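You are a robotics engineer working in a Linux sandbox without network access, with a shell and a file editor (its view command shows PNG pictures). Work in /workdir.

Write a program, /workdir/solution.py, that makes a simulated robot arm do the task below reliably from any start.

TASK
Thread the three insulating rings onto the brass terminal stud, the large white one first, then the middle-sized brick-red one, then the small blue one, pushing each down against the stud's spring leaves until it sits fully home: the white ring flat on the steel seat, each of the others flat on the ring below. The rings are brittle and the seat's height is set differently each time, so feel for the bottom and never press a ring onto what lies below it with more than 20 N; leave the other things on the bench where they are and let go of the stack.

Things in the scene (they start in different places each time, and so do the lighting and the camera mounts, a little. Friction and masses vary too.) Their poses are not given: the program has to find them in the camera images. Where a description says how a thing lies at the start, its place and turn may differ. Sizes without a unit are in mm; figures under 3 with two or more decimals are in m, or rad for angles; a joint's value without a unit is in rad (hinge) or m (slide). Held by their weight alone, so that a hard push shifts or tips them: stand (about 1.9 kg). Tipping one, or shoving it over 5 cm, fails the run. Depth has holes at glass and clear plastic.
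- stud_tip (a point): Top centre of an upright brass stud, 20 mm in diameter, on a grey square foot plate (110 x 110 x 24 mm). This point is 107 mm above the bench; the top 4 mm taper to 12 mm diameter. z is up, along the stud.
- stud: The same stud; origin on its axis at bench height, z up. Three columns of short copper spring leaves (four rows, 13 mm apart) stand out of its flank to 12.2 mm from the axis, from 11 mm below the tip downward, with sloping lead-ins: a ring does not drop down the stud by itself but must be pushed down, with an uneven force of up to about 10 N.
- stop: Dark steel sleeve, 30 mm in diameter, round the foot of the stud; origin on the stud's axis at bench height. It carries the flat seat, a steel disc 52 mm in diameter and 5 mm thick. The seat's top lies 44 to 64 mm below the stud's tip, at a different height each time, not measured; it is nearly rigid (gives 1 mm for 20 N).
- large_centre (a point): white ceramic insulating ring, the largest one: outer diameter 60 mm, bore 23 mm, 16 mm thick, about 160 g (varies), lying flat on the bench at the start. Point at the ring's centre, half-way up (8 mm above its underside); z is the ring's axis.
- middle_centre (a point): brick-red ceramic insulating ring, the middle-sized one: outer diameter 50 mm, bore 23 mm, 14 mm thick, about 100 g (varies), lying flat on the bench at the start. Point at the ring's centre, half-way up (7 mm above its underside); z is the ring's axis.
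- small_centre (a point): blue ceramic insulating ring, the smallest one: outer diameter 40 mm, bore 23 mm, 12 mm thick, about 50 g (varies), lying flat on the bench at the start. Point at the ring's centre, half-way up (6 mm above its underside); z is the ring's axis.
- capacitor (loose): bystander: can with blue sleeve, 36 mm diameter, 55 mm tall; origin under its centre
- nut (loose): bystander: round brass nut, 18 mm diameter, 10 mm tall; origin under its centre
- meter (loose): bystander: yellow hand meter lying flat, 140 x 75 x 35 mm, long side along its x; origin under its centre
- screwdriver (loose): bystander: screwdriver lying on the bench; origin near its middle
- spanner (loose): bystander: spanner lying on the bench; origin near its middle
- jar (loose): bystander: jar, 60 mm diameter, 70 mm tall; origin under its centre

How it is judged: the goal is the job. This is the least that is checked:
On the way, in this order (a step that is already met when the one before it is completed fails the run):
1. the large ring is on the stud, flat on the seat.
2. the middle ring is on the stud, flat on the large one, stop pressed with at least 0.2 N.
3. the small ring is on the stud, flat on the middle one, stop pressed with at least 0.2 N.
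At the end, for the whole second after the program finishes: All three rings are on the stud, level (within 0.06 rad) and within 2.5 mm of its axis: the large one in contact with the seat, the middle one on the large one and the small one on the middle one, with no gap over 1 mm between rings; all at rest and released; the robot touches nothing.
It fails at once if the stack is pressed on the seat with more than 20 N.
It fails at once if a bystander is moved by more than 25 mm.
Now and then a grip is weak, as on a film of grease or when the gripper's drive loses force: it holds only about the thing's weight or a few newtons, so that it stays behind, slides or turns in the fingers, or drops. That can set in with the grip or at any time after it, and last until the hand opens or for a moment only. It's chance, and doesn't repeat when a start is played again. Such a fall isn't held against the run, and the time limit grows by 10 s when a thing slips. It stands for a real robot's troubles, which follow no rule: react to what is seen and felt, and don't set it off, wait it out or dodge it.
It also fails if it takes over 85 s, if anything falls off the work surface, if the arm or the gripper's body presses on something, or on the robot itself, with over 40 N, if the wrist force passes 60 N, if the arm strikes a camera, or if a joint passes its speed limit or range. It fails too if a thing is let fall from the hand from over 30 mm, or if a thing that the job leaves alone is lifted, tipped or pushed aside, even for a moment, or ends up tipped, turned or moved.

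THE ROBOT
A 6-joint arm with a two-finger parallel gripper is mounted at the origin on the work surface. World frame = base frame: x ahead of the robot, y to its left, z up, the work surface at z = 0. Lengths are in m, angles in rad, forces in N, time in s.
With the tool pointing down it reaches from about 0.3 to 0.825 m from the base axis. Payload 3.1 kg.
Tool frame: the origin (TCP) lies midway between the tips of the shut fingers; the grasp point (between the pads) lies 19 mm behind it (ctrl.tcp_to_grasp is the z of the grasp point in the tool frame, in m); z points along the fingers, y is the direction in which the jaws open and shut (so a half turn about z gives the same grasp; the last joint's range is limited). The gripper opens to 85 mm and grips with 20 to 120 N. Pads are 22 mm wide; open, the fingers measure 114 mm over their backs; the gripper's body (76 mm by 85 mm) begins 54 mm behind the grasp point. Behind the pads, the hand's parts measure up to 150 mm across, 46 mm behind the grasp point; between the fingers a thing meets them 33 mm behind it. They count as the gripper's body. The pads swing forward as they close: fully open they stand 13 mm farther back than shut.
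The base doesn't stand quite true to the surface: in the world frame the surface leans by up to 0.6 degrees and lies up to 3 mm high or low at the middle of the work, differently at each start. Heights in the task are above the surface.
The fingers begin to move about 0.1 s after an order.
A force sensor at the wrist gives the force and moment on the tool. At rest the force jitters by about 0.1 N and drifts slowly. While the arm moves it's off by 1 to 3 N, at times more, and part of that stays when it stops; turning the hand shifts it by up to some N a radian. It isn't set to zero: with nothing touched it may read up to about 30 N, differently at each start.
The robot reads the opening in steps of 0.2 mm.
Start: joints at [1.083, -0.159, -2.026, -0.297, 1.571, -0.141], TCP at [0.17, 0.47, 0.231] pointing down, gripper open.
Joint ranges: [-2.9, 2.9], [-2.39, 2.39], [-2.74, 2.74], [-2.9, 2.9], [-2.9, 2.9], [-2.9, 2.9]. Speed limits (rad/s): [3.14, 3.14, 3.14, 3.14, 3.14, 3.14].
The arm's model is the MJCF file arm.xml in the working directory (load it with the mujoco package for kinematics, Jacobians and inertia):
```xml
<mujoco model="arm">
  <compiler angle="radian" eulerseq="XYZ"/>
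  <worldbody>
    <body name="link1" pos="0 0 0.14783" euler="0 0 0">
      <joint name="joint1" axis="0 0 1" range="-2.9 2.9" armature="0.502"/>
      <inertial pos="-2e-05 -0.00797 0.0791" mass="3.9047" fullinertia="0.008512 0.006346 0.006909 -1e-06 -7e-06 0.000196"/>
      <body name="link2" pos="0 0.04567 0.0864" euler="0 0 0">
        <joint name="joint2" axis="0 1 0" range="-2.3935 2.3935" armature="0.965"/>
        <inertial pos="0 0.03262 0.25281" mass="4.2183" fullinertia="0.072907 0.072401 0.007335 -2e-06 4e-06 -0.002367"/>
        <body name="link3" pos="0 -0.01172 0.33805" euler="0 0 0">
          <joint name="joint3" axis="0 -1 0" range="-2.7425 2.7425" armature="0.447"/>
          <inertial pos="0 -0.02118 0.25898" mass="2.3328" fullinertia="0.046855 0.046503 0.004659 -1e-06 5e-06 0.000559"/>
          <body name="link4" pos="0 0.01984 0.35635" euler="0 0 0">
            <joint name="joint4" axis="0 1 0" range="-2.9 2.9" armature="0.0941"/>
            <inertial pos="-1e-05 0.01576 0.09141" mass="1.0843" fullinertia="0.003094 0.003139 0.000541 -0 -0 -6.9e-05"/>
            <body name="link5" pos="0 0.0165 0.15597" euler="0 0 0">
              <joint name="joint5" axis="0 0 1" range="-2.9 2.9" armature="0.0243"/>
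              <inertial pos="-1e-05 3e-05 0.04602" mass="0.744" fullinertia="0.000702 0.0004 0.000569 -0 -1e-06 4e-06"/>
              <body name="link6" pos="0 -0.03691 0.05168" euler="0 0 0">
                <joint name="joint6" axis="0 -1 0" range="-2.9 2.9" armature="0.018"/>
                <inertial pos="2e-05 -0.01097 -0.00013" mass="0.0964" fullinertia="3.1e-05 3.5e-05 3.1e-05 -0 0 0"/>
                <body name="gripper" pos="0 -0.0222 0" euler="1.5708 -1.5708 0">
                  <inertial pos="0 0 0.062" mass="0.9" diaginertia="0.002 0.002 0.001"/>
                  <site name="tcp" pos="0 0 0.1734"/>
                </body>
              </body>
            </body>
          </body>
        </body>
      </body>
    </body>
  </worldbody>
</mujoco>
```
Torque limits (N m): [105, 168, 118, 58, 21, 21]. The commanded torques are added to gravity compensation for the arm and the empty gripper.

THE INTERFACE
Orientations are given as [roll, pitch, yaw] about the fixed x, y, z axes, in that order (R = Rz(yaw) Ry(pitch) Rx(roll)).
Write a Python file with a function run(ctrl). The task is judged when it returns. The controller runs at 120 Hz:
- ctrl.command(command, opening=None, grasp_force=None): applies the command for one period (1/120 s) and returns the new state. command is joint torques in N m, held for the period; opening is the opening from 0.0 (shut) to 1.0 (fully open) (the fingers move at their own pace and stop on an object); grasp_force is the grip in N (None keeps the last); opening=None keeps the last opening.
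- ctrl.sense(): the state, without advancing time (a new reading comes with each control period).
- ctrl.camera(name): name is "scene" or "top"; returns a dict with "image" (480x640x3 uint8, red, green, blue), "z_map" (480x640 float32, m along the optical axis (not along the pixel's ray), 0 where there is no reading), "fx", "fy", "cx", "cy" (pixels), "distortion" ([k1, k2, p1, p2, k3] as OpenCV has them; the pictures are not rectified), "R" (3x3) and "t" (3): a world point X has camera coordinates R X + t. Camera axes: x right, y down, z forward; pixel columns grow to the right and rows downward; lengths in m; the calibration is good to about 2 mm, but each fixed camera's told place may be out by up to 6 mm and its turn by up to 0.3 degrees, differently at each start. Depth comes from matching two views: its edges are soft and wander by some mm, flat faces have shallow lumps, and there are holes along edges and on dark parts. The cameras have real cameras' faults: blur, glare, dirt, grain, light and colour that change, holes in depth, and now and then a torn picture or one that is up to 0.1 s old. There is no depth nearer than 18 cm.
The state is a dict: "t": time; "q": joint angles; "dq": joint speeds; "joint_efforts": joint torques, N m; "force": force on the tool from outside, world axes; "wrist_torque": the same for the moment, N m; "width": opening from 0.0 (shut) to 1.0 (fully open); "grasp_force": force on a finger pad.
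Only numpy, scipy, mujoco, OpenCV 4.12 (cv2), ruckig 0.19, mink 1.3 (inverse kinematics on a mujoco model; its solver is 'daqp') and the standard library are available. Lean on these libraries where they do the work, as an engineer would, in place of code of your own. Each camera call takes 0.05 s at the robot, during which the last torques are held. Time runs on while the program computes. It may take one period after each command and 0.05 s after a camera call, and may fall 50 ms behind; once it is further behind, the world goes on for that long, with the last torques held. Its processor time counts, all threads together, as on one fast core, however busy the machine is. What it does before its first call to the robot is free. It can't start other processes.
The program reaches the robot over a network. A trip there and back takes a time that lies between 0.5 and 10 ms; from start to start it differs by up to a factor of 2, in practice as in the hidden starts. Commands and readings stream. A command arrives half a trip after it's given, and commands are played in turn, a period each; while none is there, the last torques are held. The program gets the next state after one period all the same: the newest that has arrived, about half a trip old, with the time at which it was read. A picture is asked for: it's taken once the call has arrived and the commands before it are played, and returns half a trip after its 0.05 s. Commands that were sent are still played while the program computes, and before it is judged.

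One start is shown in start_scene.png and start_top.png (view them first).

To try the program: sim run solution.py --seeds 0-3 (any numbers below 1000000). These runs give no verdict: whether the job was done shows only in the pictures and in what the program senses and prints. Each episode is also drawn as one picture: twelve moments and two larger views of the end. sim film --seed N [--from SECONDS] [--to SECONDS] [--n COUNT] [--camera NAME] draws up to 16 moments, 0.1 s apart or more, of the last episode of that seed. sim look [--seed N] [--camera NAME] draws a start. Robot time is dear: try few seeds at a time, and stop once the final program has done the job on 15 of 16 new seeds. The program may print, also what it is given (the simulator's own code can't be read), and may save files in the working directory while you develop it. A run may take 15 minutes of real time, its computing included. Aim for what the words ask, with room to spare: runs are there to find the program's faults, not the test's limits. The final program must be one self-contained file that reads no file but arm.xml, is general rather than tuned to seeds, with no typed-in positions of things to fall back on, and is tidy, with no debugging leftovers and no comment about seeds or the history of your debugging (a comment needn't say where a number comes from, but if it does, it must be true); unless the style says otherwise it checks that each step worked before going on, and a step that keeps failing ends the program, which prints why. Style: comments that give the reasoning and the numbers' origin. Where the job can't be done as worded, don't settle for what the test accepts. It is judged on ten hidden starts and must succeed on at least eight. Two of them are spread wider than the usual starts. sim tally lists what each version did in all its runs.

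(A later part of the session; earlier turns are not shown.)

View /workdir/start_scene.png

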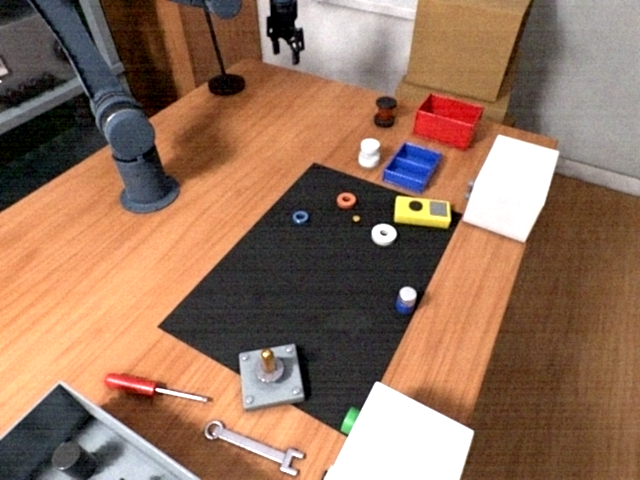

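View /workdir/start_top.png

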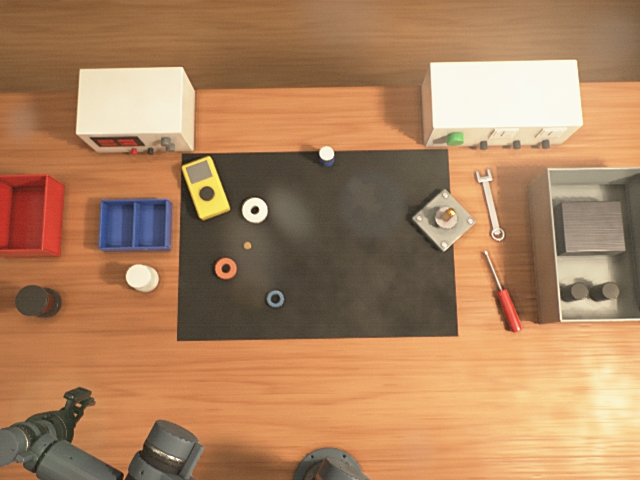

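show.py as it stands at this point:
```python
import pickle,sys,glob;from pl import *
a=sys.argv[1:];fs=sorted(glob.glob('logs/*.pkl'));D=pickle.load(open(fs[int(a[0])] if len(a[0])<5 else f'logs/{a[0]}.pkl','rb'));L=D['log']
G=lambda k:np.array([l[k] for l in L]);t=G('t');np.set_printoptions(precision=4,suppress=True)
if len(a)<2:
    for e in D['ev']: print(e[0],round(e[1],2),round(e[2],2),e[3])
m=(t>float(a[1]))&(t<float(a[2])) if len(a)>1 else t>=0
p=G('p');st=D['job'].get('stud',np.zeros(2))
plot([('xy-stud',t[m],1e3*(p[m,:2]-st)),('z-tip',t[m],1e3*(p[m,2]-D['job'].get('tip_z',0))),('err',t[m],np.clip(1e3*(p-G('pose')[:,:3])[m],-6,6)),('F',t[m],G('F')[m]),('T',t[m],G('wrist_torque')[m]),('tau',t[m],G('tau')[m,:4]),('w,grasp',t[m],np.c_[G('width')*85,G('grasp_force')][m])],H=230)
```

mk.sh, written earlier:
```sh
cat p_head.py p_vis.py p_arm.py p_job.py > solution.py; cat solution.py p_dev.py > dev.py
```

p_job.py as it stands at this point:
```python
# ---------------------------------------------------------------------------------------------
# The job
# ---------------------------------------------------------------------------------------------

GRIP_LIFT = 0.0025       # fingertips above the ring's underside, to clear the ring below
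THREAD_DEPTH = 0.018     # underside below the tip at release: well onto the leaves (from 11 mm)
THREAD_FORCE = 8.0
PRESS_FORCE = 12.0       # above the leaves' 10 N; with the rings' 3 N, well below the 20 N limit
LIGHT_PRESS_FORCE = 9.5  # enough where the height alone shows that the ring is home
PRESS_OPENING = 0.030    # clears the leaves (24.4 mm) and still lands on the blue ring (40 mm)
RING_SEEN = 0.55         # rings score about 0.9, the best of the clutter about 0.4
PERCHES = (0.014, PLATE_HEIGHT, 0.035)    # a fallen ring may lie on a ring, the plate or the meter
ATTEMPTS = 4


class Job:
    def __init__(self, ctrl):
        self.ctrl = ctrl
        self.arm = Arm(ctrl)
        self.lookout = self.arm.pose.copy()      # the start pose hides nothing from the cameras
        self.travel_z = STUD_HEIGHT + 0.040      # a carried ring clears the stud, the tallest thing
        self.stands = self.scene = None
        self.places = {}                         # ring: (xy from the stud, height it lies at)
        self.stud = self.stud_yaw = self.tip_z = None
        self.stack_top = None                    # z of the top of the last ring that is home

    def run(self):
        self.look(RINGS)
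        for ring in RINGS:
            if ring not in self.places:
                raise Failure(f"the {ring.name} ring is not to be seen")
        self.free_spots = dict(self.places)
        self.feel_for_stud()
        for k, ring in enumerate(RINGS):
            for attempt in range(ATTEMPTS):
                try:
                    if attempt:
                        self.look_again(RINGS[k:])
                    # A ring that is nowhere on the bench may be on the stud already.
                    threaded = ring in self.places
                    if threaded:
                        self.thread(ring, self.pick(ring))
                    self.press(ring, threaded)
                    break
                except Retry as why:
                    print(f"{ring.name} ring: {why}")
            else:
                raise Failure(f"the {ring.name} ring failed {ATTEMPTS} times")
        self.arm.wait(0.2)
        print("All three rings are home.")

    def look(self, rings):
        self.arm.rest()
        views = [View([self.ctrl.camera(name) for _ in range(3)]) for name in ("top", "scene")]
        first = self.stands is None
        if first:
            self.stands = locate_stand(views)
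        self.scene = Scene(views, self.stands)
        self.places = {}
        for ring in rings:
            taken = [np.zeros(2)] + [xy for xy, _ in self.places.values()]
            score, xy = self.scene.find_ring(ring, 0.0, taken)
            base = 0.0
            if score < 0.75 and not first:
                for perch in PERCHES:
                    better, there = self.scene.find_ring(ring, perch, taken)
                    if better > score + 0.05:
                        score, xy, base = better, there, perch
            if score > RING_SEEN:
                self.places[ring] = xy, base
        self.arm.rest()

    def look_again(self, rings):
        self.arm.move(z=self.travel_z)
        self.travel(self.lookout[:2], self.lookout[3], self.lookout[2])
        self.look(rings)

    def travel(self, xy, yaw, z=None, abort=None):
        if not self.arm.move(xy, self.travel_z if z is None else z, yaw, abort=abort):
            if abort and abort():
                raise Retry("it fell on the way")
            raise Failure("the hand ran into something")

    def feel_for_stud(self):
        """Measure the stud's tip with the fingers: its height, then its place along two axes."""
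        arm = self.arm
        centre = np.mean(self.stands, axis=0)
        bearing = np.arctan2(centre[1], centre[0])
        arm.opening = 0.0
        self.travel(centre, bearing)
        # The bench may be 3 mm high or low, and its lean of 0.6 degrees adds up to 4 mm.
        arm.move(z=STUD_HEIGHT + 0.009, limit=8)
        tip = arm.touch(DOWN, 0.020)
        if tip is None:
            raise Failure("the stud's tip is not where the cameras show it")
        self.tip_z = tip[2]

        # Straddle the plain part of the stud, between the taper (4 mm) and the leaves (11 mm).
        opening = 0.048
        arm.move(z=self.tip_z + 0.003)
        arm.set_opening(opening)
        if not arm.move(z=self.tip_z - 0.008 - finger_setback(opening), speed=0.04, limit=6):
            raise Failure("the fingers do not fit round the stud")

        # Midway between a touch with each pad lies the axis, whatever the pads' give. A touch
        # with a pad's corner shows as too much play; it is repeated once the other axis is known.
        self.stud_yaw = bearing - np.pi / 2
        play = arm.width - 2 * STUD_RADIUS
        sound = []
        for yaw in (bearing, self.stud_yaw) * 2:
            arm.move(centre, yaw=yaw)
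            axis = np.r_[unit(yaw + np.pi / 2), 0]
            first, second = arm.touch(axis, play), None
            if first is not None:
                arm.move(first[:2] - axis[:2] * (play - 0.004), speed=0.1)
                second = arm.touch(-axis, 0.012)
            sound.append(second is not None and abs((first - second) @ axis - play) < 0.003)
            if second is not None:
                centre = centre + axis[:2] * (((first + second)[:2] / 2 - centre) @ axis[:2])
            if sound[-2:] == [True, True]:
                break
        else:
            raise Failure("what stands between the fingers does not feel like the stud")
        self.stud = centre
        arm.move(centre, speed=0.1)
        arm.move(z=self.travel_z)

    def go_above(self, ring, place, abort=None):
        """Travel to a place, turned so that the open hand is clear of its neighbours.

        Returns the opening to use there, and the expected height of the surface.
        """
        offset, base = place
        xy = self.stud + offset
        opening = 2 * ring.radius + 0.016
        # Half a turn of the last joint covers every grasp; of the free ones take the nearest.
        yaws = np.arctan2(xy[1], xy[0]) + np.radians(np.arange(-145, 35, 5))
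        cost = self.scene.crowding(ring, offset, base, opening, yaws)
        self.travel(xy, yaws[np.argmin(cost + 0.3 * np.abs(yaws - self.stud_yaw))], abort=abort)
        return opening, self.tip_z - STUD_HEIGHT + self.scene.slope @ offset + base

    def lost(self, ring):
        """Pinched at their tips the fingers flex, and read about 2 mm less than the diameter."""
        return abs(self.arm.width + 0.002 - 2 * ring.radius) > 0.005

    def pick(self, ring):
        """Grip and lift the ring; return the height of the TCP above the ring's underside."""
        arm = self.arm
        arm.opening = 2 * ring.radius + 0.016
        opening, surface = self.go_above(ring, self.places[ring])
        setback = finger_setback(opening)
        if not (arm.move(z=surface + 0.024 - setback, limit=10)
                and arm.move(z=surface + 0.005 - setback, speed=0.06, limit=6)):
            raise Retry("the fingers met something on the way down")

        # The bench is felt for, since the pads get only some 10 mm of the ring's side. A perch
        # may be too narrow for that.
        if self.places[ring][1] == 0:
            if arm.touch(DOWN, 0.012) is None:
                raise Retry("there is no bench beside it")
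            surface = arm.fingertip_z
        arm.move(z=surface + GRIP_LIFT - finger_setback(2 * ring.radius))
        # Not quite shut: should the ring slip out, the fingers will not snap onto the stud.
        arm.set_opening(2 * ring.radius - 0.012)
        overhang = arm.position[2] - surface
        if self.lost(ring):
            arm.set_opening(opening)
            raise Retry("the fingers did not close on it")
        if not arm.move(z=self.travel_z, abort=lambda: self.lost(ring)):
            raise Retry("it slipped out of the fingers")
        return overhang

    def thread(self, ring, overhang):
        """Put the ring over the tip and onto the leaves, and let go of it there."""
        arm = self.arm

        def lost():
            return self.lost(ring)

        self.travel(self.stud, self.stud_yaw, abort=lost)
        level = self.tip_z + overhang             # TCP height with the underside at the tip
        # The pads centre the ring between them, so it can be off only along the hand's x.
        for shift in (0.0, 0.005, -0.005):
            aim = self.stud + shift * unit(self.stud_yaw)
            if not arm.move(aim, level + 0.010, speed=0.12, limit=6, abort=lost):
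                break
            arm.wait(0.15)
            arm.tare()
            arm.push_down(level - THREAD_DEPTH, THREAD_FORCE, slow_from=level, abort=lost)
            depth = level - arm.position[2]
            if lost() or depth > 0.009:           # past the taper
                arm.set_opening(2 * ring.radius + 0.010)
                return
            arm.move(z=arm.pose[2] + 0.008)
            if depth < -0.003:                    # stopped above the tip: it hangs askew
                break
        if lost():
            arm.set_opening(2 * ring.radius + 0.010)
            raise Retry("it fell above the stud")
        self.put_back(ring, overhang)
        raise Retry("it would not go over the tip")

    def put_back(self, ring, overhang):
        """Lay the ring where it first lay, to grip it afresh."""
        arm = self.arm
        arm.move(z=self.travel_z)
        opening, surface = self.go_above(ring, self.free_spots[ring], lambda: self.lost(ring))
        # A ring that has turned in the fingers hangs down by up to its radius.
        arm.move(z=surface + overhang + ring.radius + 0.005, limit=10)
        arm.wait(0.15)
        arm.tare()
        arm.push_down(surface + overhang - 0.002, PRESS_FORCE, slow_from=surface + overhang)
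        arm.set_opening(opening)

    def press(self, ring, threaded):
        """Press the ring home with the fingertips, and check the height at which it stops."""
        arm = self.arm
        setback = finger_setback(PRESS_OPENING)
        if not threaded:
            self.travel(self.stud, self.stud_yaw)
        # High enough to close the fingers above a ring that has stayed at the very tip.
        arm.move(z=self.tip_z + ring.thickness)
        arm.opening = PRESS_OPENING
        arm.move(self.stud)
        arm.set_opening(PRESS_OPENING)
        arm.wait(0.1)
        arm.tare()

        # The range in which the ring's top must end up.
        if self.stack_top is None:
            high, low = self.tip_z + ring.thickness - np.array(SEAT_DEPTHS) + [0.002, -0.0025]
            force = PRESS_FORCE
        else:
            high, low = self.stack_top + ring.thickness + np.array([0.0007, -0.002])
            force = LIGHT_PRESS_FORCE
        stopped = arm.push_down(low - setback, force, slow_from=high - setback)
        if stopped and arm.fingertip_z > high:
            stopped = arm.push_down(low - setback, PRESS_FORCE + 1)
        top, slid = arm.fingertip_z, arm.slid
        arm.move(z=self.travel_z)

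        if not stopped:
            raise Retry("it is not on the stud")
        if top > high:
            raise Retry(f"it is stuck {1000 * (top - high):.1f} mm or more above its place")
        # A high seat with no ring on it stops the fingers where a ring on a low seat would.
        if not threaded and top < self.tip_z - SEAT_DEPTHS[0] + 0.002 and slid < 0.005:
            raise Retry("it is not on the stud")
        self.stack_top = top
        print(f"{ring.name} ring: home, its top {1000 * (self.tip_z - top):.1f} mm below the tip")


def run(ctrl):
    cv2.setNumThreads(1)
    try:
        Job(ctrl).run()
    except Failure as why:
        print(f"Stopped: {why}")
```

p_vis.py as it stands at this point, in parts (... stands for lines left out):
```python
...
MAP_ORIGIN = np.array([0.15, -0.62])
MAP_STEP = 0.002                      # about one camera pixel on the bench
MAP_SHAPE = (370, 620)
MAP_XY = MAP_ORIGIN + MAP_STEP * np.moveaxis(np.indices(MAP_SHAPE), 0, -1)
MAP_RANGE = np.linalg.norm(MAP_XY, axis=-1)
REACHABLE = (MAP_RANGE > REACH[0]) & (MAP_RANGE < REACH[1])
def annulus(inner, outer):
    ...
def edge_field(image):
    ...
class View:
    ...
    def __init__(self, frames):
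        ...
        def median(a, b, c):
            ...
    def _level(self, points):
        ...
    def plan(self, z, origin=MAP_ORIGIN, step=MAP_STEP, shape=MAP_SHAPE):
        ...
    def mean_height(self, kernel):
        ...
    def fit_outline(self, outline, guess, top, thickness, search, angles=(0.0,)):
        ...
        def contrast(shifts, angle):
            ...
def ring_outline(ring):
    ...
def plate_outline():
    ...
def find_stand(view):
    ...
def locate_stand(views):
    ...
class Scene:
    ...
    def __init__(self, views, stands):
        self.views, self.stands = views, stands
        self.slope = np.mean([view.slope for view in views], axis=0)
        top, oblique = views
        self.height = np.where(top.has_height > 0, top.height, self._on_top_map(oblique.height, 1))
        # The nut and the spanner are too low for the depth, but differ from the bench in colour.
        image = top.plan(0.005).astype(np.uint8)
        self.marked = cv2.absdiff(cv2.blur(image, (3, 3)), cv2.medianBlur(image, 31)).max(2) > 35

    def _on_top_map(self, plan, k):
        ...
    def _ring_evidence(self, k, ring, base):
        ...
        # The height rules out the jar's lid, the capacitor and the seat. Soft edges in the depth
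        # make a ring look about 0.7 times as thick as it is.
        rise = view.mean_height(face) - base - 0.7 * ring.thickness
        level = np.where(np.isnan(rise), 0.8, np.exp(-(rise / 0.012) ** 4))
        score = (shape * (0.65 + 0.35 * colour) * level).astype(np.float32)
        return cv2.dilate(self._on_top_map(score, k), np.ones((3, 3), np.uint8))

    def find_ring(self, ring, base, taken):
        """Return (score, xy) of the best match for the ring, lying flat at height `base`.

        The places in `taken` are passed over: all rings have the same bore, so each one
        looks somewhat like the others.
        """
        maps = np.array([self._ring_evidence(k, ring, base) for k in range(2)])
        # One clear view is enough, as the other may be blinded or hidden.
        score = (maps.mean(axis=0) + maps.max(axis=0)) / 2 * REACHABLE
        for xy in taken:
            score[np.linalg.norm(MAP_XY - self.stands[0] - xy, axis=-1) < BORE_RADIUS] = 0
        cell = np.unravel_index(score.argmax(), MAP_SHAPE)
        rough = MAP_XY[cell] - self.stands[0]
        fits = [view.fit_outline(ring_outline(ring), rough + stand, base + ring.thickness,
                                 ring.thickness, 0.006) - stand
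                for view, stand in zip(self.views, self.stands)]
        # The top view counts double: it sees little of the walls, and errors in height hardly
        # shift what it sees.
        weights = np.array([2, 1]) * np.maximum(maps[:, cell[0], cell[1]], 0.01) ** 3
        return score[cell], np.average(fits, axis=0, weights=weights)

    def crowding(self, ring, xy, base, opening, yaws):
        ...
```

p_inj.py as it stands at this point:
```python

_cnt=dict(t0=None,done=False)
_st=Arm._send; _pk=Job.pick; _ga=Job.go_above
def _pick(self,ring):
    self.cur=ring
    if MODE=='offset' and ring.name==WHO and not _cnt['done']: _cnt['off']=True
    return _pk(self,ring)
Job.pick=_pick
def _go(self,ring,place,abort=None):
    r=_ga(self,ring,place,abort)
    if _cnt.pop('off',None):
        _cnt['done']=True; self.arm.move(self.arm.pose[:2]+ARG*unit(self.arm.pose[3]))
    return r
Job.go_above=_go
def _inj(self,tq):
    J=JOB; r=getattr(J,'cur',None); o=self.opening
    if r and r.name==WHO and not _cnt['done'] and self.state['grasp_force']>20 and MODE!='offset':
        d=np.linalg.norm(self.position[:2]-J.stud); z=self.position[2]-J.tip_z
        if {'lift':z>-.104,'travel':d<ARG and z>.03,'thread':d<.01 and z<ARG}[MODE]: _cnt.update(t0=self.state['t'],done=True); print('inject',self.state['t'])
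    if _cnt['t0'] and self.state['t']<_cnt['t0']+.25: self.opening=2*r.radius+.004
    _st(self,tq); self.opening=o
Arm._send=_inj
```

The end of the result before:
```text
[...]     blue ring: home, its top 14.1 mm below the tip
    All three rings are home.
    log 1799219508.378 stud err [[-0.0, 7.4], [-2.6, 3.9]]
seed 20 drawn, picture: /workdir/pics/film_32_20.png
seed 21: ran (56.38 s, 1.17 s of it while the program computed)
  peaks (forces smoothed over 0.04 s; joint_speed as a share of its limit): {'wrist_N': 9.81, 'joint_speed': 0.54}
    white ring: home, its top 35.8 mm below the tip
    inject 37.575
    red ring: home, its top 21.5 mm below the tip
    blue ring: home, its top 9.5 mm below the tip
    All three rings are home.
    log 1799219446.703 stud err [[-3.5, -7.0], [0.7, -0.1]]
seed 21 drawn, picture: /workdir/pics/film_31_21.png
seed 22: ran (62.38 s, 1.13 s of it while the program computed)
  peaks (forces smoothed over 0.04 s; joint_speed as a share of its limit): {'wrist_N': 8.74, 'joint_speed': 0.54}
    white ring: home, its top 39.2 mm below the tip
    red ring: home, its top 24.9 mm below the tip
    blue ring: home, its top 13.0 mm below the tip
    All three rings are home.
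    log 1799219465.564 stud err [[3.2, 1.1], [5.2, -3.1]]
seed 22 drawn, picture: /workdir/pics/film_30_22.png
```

```bash
cd /workdir; cat > ed.py <<'E'
def edit(fn,pairs):
    s=open(fn).read()
    for a,b in pairs:
        assert s.count(a)==1,a
        s=s.replace(a,b)
    open(fn,'w').write(s)
E
python - <<'E'
from ed import edit
s=open('p_job.py').read()
a=s.index("        self.places = {}\n        for ring in rings:");b=s.index("    def look_again")
s=s[:a]+'''        self.places = {}
        for ring in rings:
            taken = [np.zeros(2)] + [xy for xy, _ in self.places.values()]
            for base, within, least in SURFACES:
                score, xy = self.scene.find_ring(ring, base, taken)
                if score > least and np.linalg.norm(xy) < within:
                    self.places[ring] = xy, base
                    break
        self.arm.rest()

'''+s[b:]
open('p_job.py','w').write(s)
edit('p_job.py',[('''        first = self.stands is None
        if first:
''','''        if self.stands is None:
'''),
('''RING_SEEN = 0.55         # rings score about 0.9, the best of the clutter about 0.4
PERCHES = (0.014, PLATE_HEIGHT, 0.035)    # a fallen ring may lie on a ring, the plate or the meter
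ATTEMPTS = 4
''','''ATTEMPTS = 4

# What a ring may lie on: the bench or, after a fall, the plate, another ring or the meter. Each
# has its height, its greatest distance from the stud, and the least score that counts as a ring.
# Rings score about 0.9; clutter scores under 0.4 on the bench, but the meter's dial up to 0.7.
SURFACES = ((0.0, np.inf, 0.5), (PLATE_HEIGHT, 0.08, 0.55), (0.014, np.inf, 0.75),
            (0.035, np.inf, 0.75))
'''),("                    if attempt:\n","                    if attempt or ring not in self.places:\n")])
E
sh mk.sh; f=1799219508.378; python show.py $f >/dev/null;python show.py $f 52 62;  . ./inj.sh
inj travel white 0.06 23 > o1 & inj travel red 0.025 24 > o2 & inj travel blue 0.2 25 >o3 & inj travel red 0.002 26 >o4 & wait; cat o1 o2 o3 o4
```

View /workdir/m.png

```text
seed 23: ran (51.58 s, 3.18 s of it while the program computed)
  peaks (forces smoothed over 0.04 s; joint_speed as a share of its limit): {'wrist_N': 7.34, 'joint_speed': 0.54}
    inject 20.1833
    white ring: it fell on the way
    white ring: the fingers did not close on it
    white ring: the fingers did not close on it
    white ring: the fingers did not close on it
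    Stopped: the white ring failed 4 times
    log 1799219632.911 stud err [[1.3, 2.7], [2.0, -2.0]]
seed 23 drawn, picture: /workdir/pics/film_33_23.png
seed 24: ran (60.55 s, 2.08 s of it while the program computed)
  peaks (forces smoothed over 0.04 s; joint_speed as a share of its limit): {'wrist_N': 9.79, 'joint_speed': 0.54}
    white ring: home, its top 37.2 mm below the tip
    inject 35.0667
    red ring: it fell on the way
    red ring: home, its top 23.1 mm below the tip
    blue ring: home, its top 11.0 mm below the tip
    All three rings are home.
    log 1799219681.171 stud err [[7.0, -10.8], [1.7, -1.7]]
seed 24 drawn, picture: /workdir/pics/film_34_24.png
seed 25: ran (59.58 s, 1.12 s of it while the program computed)
  peaks (forces smoothed over 0.04 s; joint_speed as a share of its limit): {'wrist_N': 10.04, 'joint_speed': 0.54}
    white ring: home, its top 48.5 mm below the tip
    red ring: home, its top 34.3 mm below the tip
    blue ring: home, its top 22.3 mm below the tip
    All three rings are home.
    log 1799219657.973 stud err [[5.3, 0.7], [3.1, 1.6]]
seed 25 drawn, picture: /workdir/pics/film_36_25.png
seed 26: ran (65.33 s, 2.48 s of it while the program computed)
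  peaks (forces smoothed over 0.04 s; joint_speed as a share of its limit): {'wrist_N': 9.15, 'joint_speed': 0.54}
    white ring: home, its top 32.3 mm below the tip
    inject 35.35
    red ring: it fell above the stud
    red ring: the fingers did not close on it
    red ring: the fingers did not close on it
    red ring: the fingers did not close on it
    Stopped: the red ring failed 4 times
    log 1799219667.866 stud err [[8.6, -0.7], [1.5, -5.7]]
seed 26 drawn, picture: /workdir/pics/film_35_26.png
```

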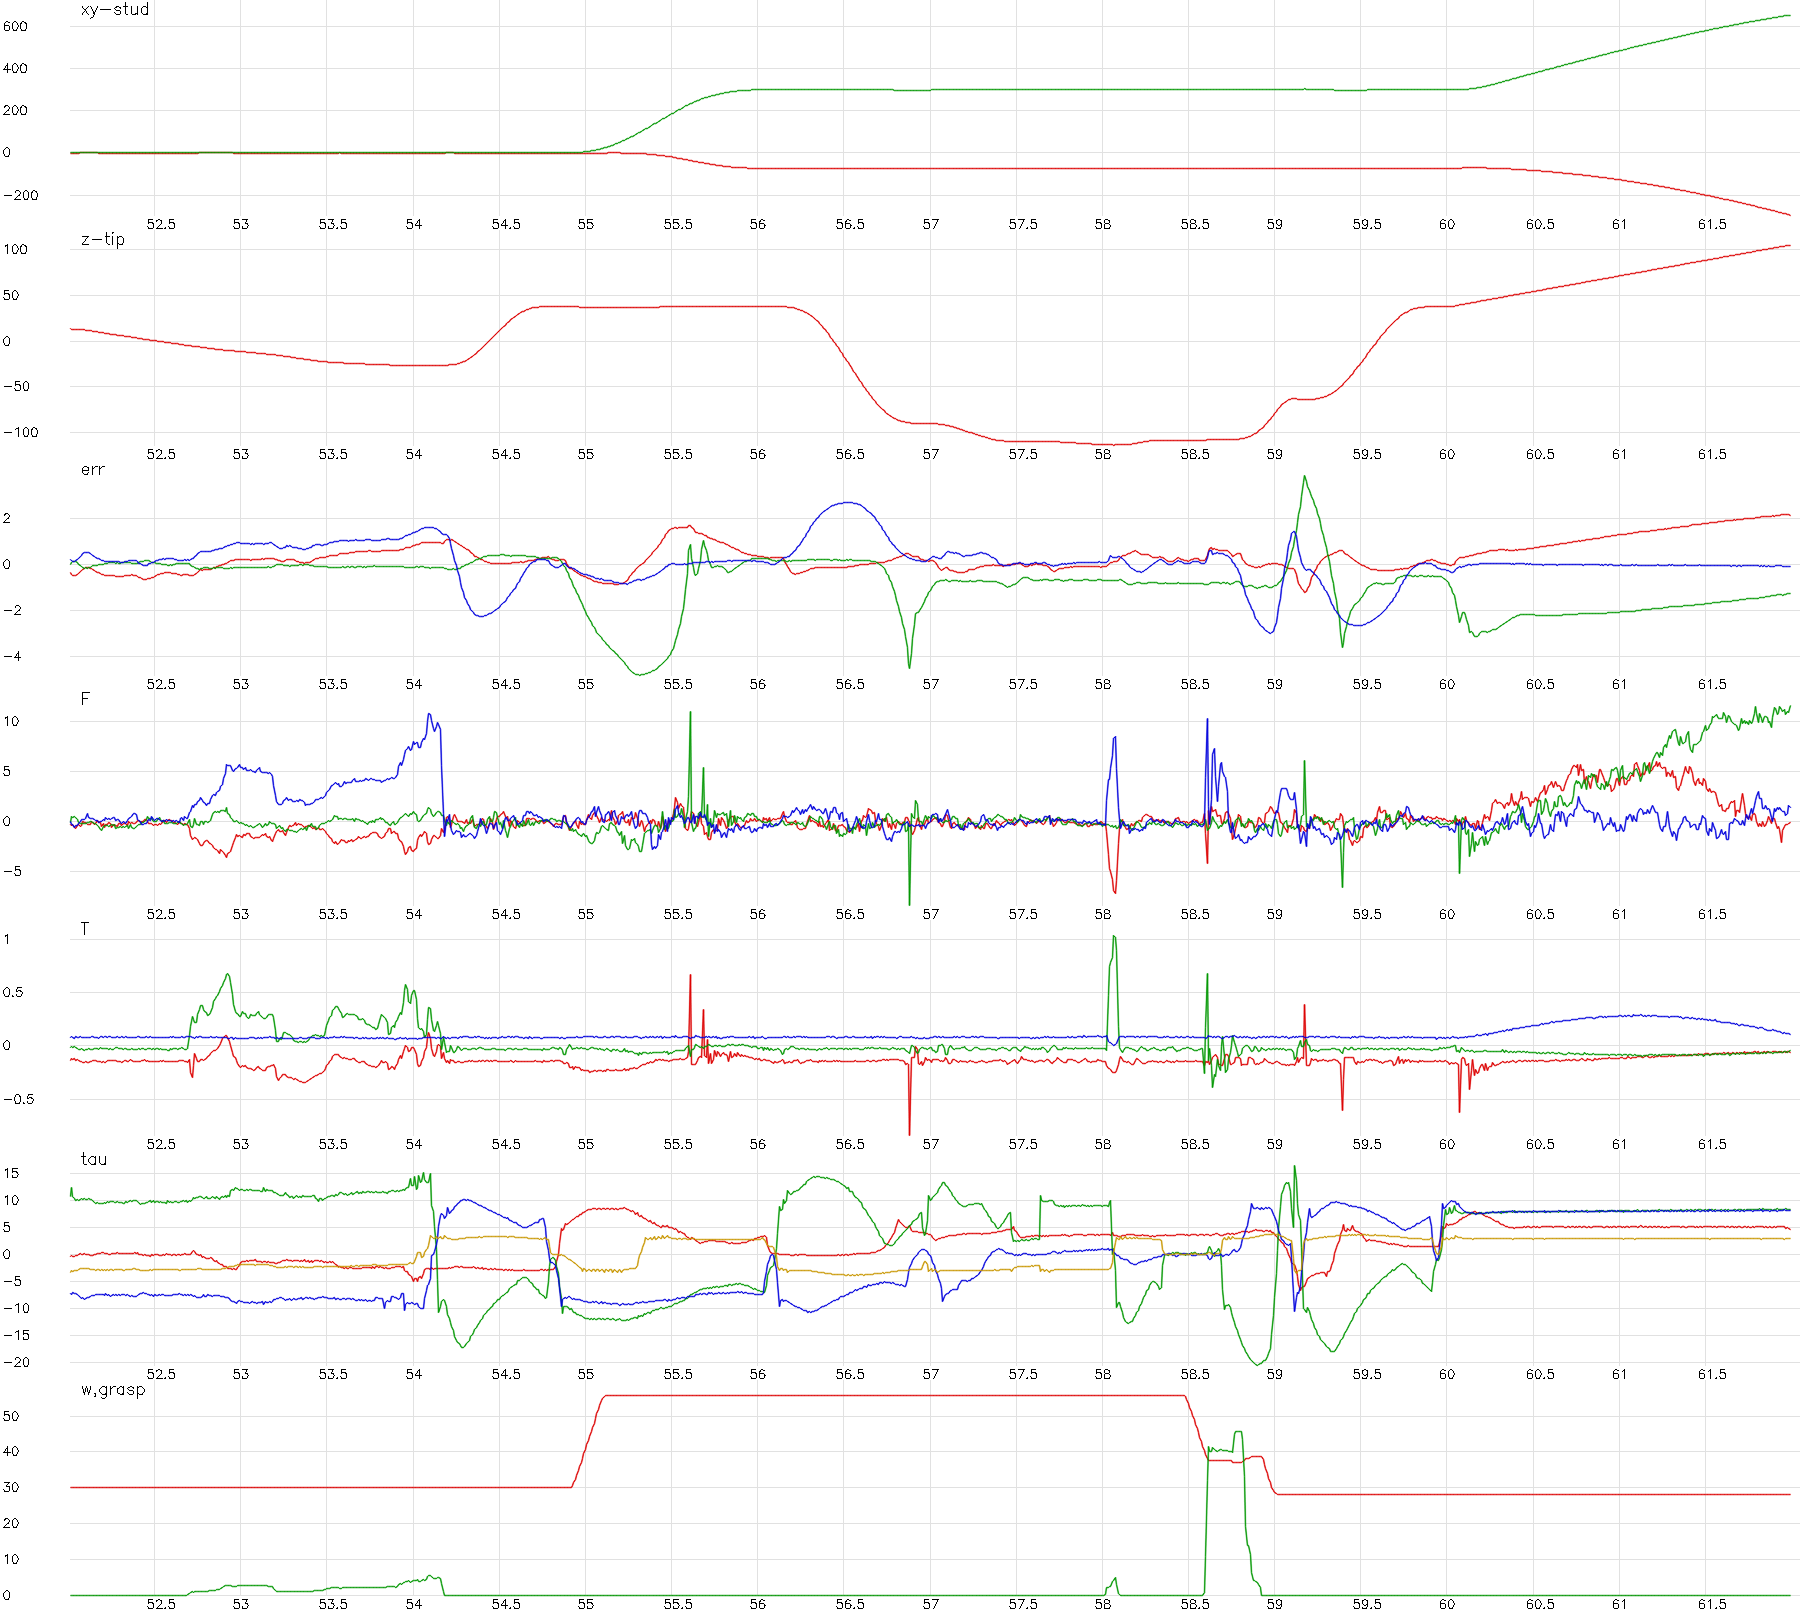

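```bash
cd /workdir; cat > d.py <<'E'
import pickle,sys
exec(open('solution.py').read())
rows=[]
for f in sys.argv[1:]:
    D=pickle.load(open(f'logs/{f}.pkl','rb'));st=D['job']['stands'];r=[]
    print([(round(float(e[3][0]),2),np.round(e[3][1]*1e3).tolist()) for e in D['ev'] if e[0]=='find_ring'])
    for i in (2,len(D['fr'])-2):
      for k in (0,1):
        v=View(D['fr'][i+k]);u=v.K@(v.R@np.r_[st[k],.03]+v.t)
        r.append(cv2.resize(cv2.getRectSubPix(v.image.astype('u1'),(130,130),tuple(u[:2]/u[2])),(390,390),interpolation=cv2.INTER_CUBIC)[...,::-1])
        if i==2 and k==1:
            v=View(D['fr'][2]);c=((st[0]-MAP_ORIGIN)/MAP_STEP)[::-1]
            r.append(cv2.applyColorMap(cv2.resize(np.clip(cv2.getRectSubPix(v.height,(150,150),tuple(c))/.07*255,0,255).astype('u1')[::-1,::-1],(390,390)),cv2.COLORMAP_TURBO))
    rows.append(np.hstack(r))
cv2.imwrite('m.png',np.vstack(rows))
E
python d.py 1799219632.911 1799219667.866 1799219681.171
```

View /workdir/m.png

```text
[(0.98, [-66.0, 322.0]), (0.98, [34.0, 381.0]), (0.96, [149.0, 213.0]), (0.56, [33.0, 380.0]), (0.56, [34.0, 381.0]), (0.96, [149.0, 213.0]), (0.55, [35.0, 379.0]), (0.56, [35.0, 380.0]), (0.96, [149.0, 213.0]), (0.56, [36.0, 378.0]), (0.58, [37.0, 379.0]), (0.96, [149.0, 213.0])]
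[(0.99, [-157.0, 378.0]), (0.98, [84.0, 197.0]), (0.97, [-7.0, 300.0]), (0.53, [-7.0, 298.0]), (0.61, [-7.0, 300.0]), (0.53, [-5.0, 297.0]), (0.6, [-5.0, 299.0]), (0.53, [-2.0, 298.0]), (0.56, [-3.0, 299.0])]
[(0.99, [-102.0, 379.0]), (0.98, [-200.0, 227.0]), (0.95, [-25.0, 258.0]), (0.5, [-26.0, 256.0]), (0.56, [58.0, 340.0]), (0.43, [-26.0, 59.0]), (0.42, [-19.0, 43.0]), (0.95, [-25.0, 258.0])]
Traceback (most recent call last):
  File "/workdir/d.py", line 15, in <module>
    cv2.imwrite('m.png',np.vstack(rows))
                        ~~~~~~~~~^^^^^^
ValueError: all the input array dimensions except for the concatenation axis must match exactly, but along dimension 1, the array at index 0 has size 1950 and the array at index 2 has size 2340
```

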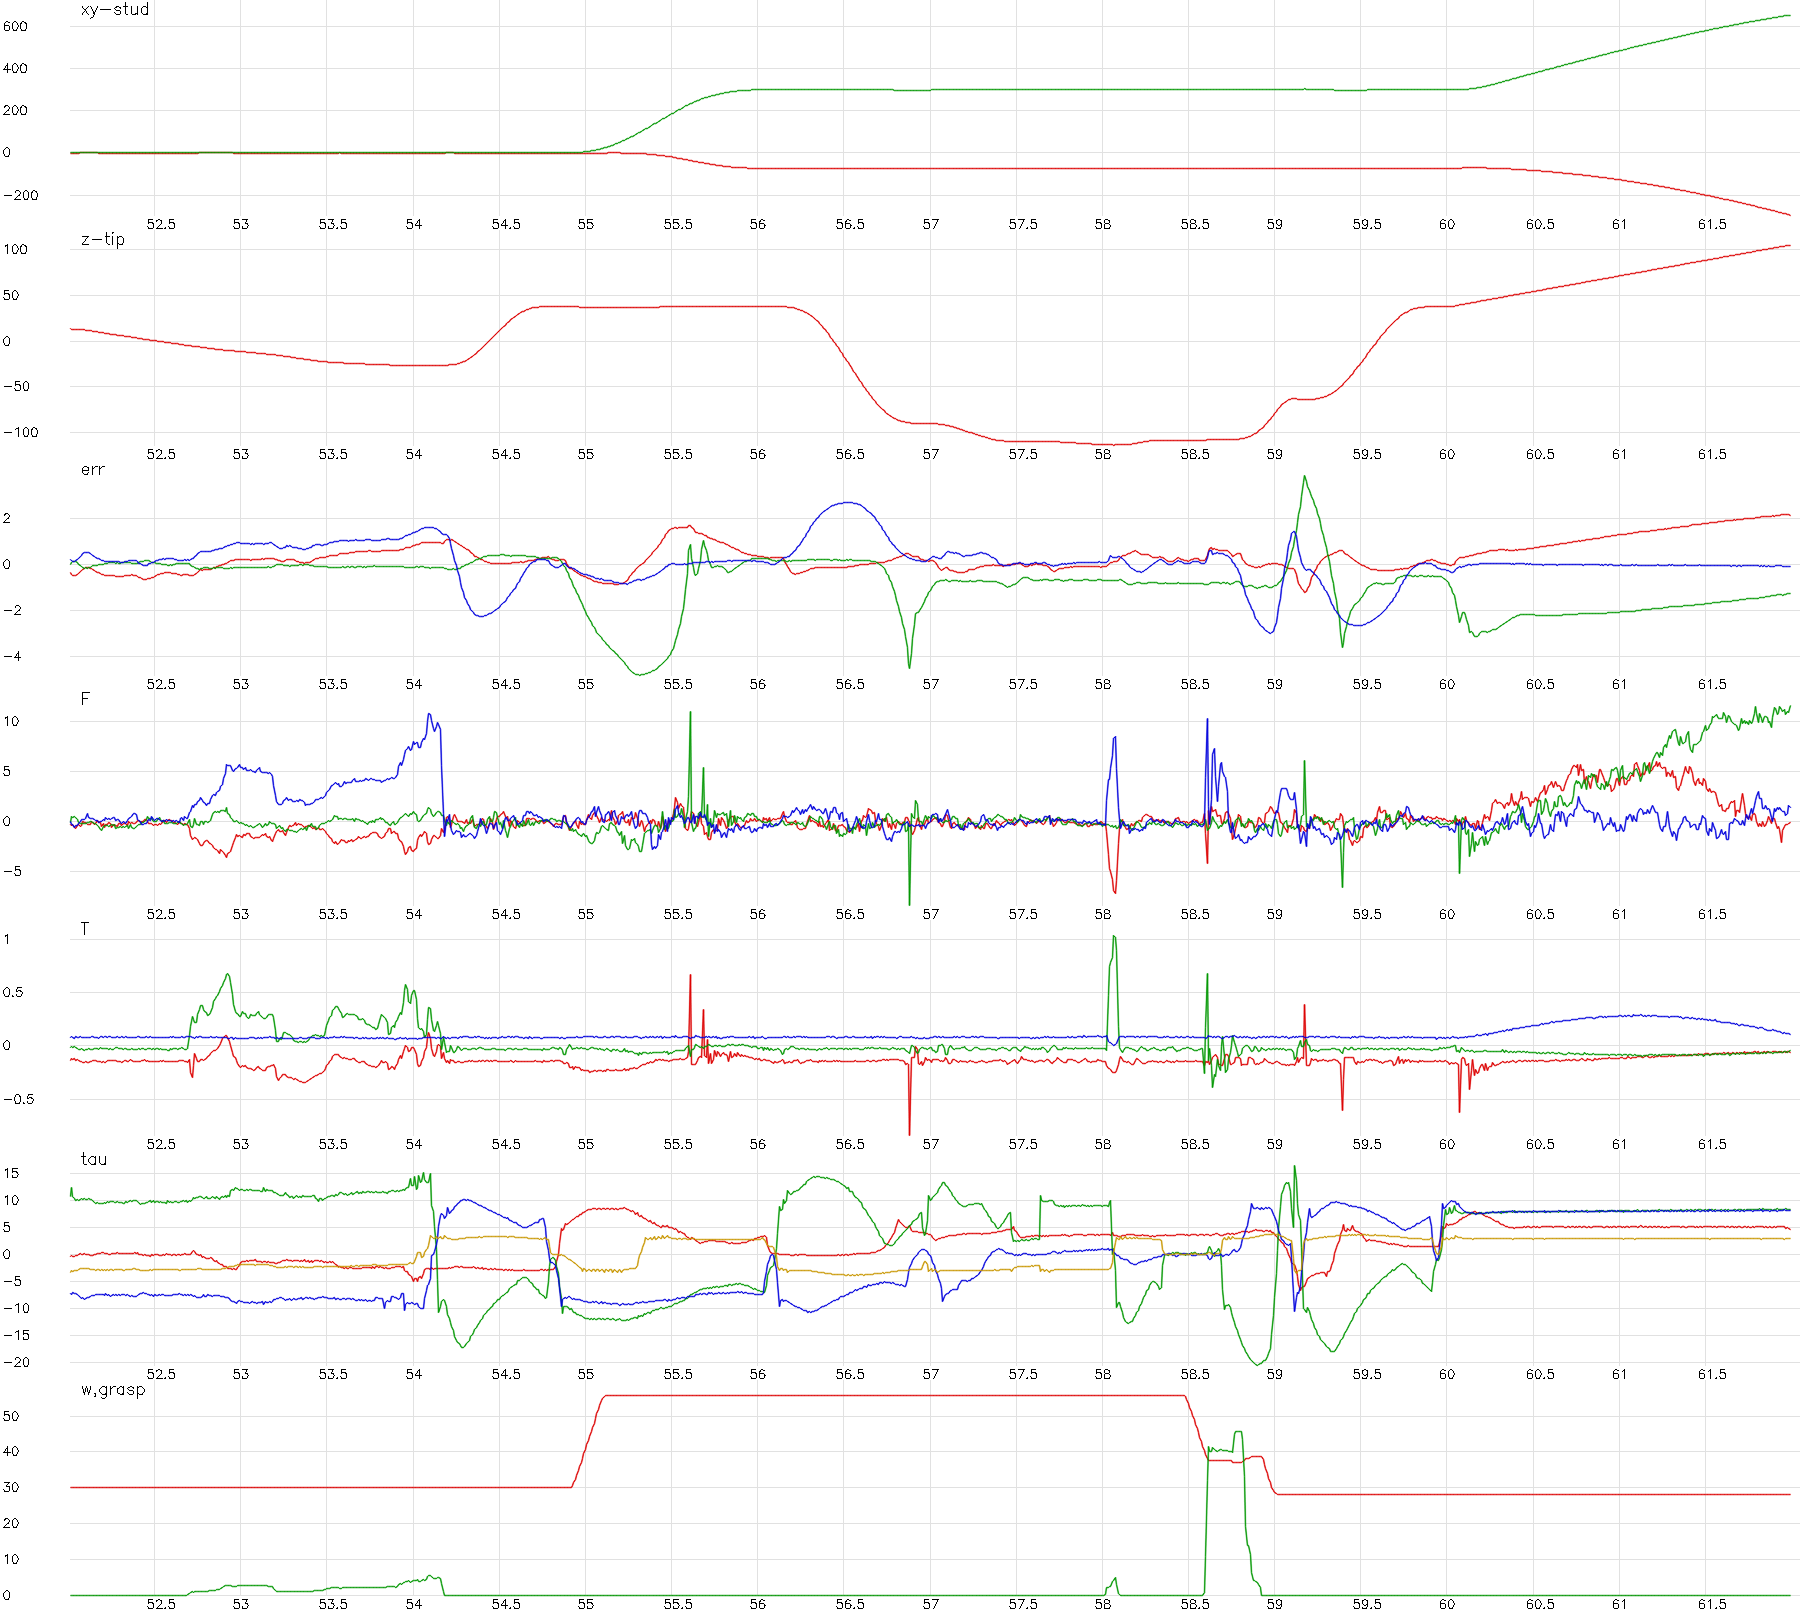

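```bash
cd /workdir; sed -i 's/for i in (2,len(D\[.fr.\])-2):/for i in (2,):/' d.py; python d.py 1799219632.911 1799219667.866 1799219681.171 >/dev/null
```

View /workdir/m.png

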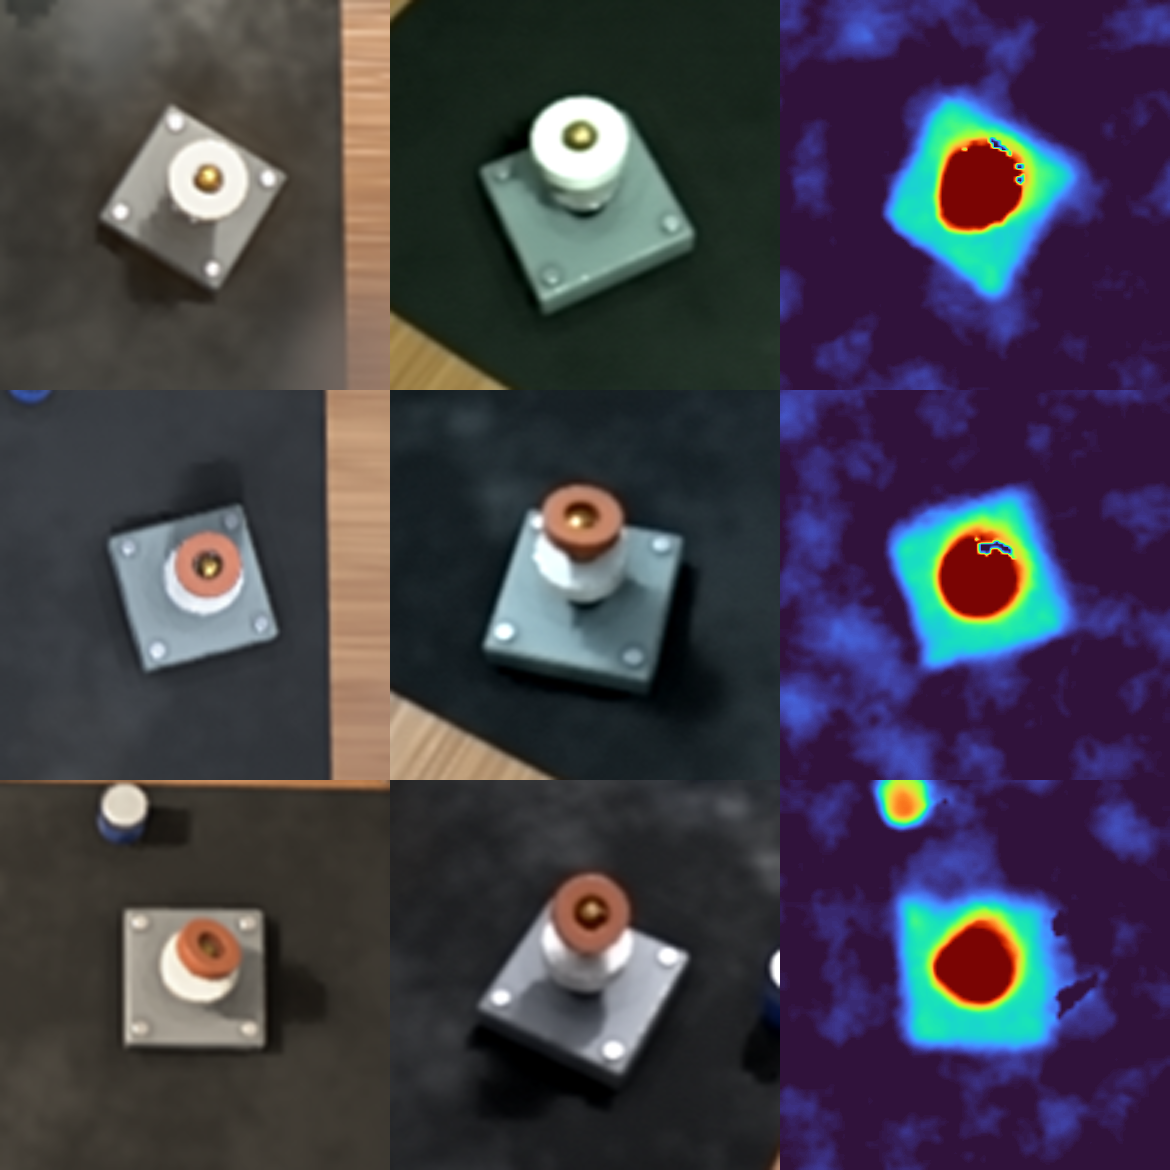

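```bash
cd /workdir; python - <<'E'
from ed import edit
edit('p_vis.py',[('''    def find_ring(self, ring, base, taken):''','''    def best_score(self, ring):
        return self._evidence(ring, 0.0)[1].max()

    def _evidence(self, ring, base):
        """The two views' maps and their joint score."""
        if (ring, base) not in self.cache:
            maps = np.array([self._ring_evidence(k, ring, base) for k in range(2)])
            # One clear view is enough, as the other may be blinded or hidden.
            self.cache[ring, base] = maps, (maps.mean(axis=0) + maps.max(axis=0)) / 2 * REACHABLE
        return self.cache[ring, base]

    def find_ring(self, ring, base, taken):'''),
('''        maps = np.array([self._ring_evidence(k, ring, base) for k in range(2)])
        # One clear view is enough, as the other may be blinded or hidden.
        score = (maps.mean(axis=0) + maps.max(axis=0)) / 2 * REACHABLE
        for xy in taken:
            score[np.linalg.norm(MAP_XY - self.stands[0] - xy, axis=-1) < BORE_RADIUS] = 0
''','''        maps, score = self._evidence(ring, base)
        for xy in taken:
            score = score * (np.linalg.norm(MAP_XY - self.stands[0] - xy, axis=-1) > 0.02)
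'''),("        self.views, self.stands = views, stands\n","        self.views, self.stands = views, stands\n        self.cache = {}\n")])
edit('p_job.py',[("        for ring in rings:\n            taken","        # The clearest first, so that a missing ring cannot claim the place of another.\n        for ring in sorted(rings, key=self.scene.best_score, reverse=True):\n            taken"),
("self.travel(self.lookout[:2], self.lookout[3], self.lookout[2])","x, y, z = self.lookout\n        self.travel((x, y), np.arctan2(y, x) - np.pi / 3, z)"),
("self.arm.pose.copy()      #","self.arm.pose[:3].copy()  #"),
('''                    threaded = ring in self.places
                    if threaded:
                        self.thread(ring, self.pick(ring))
''','''                    threaded = ring in self.places and self.thread(ring, self.pick(ring))
'''),
('''        """Put the ring over the tip and onto the leaves, and let go of it there."""''','''        """Put the ring over the tip and onto the leaves, and let go of it there.

        Returns False if it slipped out right above the stud, where it most likely falls on.
        """'''),
('''            if lost() or depth > 0.009:           # past the taper
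                arm.set_opening(2 * ring.radius + 0.010)
                return
''','''            if lost():
                break
            if depth > 0.009:                     # well past the taper
                arm.set_opening(2 * ring.radius + 0.010)
                return True
'''),
('''            raise Retry("it fell above the stud")
''','''            print(f"{ring.name} ring: it slipped out above the stud")
            return False
'''),
('''        if not threaded:
            self.travel(self.stud, self.stud_yaw)
        # High enough to close the fingers above a ring that has stayed at the very tip.
        arm.move(z=self.tip_z + ring.thickness)
        arm.opening = PRESS_OPENING
        arm.move(self.stud)
''','''        # The fingers close above the ring: one that slid up in a weak grip may still be at the
        # tip, and one that fell may sit askew on it.
        arm.move(z=self.tip_z + ring.thickness if threaded else self.travel_z)
        arm.opening = PRESS_OPENING
        self.travel(self.stud, self.stud_yaw, arm.pose[2])
'''),
])
E
sed -i "s/self.state\['grasp_force'\]>20/self.state['grasp_force']>2 and self.opening<2*r.radius/" p_inj.py
sh mk.sh; . ./inj.sh
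inj travel white 0.06 23 > o1 & inj travel red 0.14 27 > o2 & inj travel blue 0.1 28 >o3 & inj travel white 0.09 29 >o4 & wait; cat o1 o2 o3 o4
```

```text
seed 23: ran (59.94 s, 2.43 s of it while the program computed)
  peaks (forces smoothed over 0.04 s; joint_speed as a share of its limit): {'wrist_N': 9.19, 'joint_speed': 0.54}
    inject 20.1167
    white ring: it fell on the way
    white ring: home, its top 35.5 mm below the tip
    red ring: home, its top 21.2 mm below the tip
    blue ring: home, its top 9.2 mm below the tip
    All three rings are home.
    log 1799219857.594 stud err [[1.4, 2.7], [2.0, -2.0]]
seed 23 drawn, picture: /workdir/pics/film_40_23.png
seed 27: ran (72.68 s, 1.87 s of it while the program computed)
  peaks (forces smoothed over 0.04 s; joint_speed as a share of its limit): {'wrist_N': 9.74, 'joint_speed': 0.67}
    white ring: home, its top 30.0 mm below the tip
    inject 32.2917
    red ring: it fell on the way
    red ring: home, its top 15.7 mm below the tip
    blue ring: it slipped out of the fingers
    blue ring: home, its top 3.7 mm below the tip
    All three rings are home.
    log 1799219931.986 stud err [[-3.4, 3.9], [-3.5, -3.5]]
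seed 27 drawn, picture: /workdir/pics/film_39_27.png
seed 28: ran (78.78 s, 2.05 s of it while the program computed)
  peaks (forces smoothed over 0.04 s; joint_speed as a share of its limit): {'wrist_N': 8.48, 'joint_speed': 0.53}
    white ring: home, its top 47.6 mm below the tip
    red ring: it slipped out of the fingers
    red ring: home, its top 33.4 mm below the tip
    inject 59.9167
    blue ring: it fell on the way
    blue ring: home, its top 21.3 mm below the tip
    All three rings are home.
    log 1799219900.794 stud err [[1.5, -6.1], [-0.8, -5.6]]
seed 28 drawn, picture: /workdir/pics/film_37_28.png
seed 29: ran (69.03 s, 1.76 s of it while the program computed)
  peaks (forces smoothed over 0.04 s; joint_speed as a share of its limit): {'wrist_N': 8.72, 'joint_speed': 0.53}
    inject 20.4
    white ring: it fell on the way
    white ring: home, its top 46.0 mm below the tip
    red ring: home, its top 31.8 mm below the tip
    blue ring: home, its top 19.8 mm below the tip
    All three rings are home.
    log 1799219862.231 stud err [[-0.3, 0.2], [-6.2, 3.5]]
seed 29 drawn, picture: /workdir/pics/film_38_29.png
```

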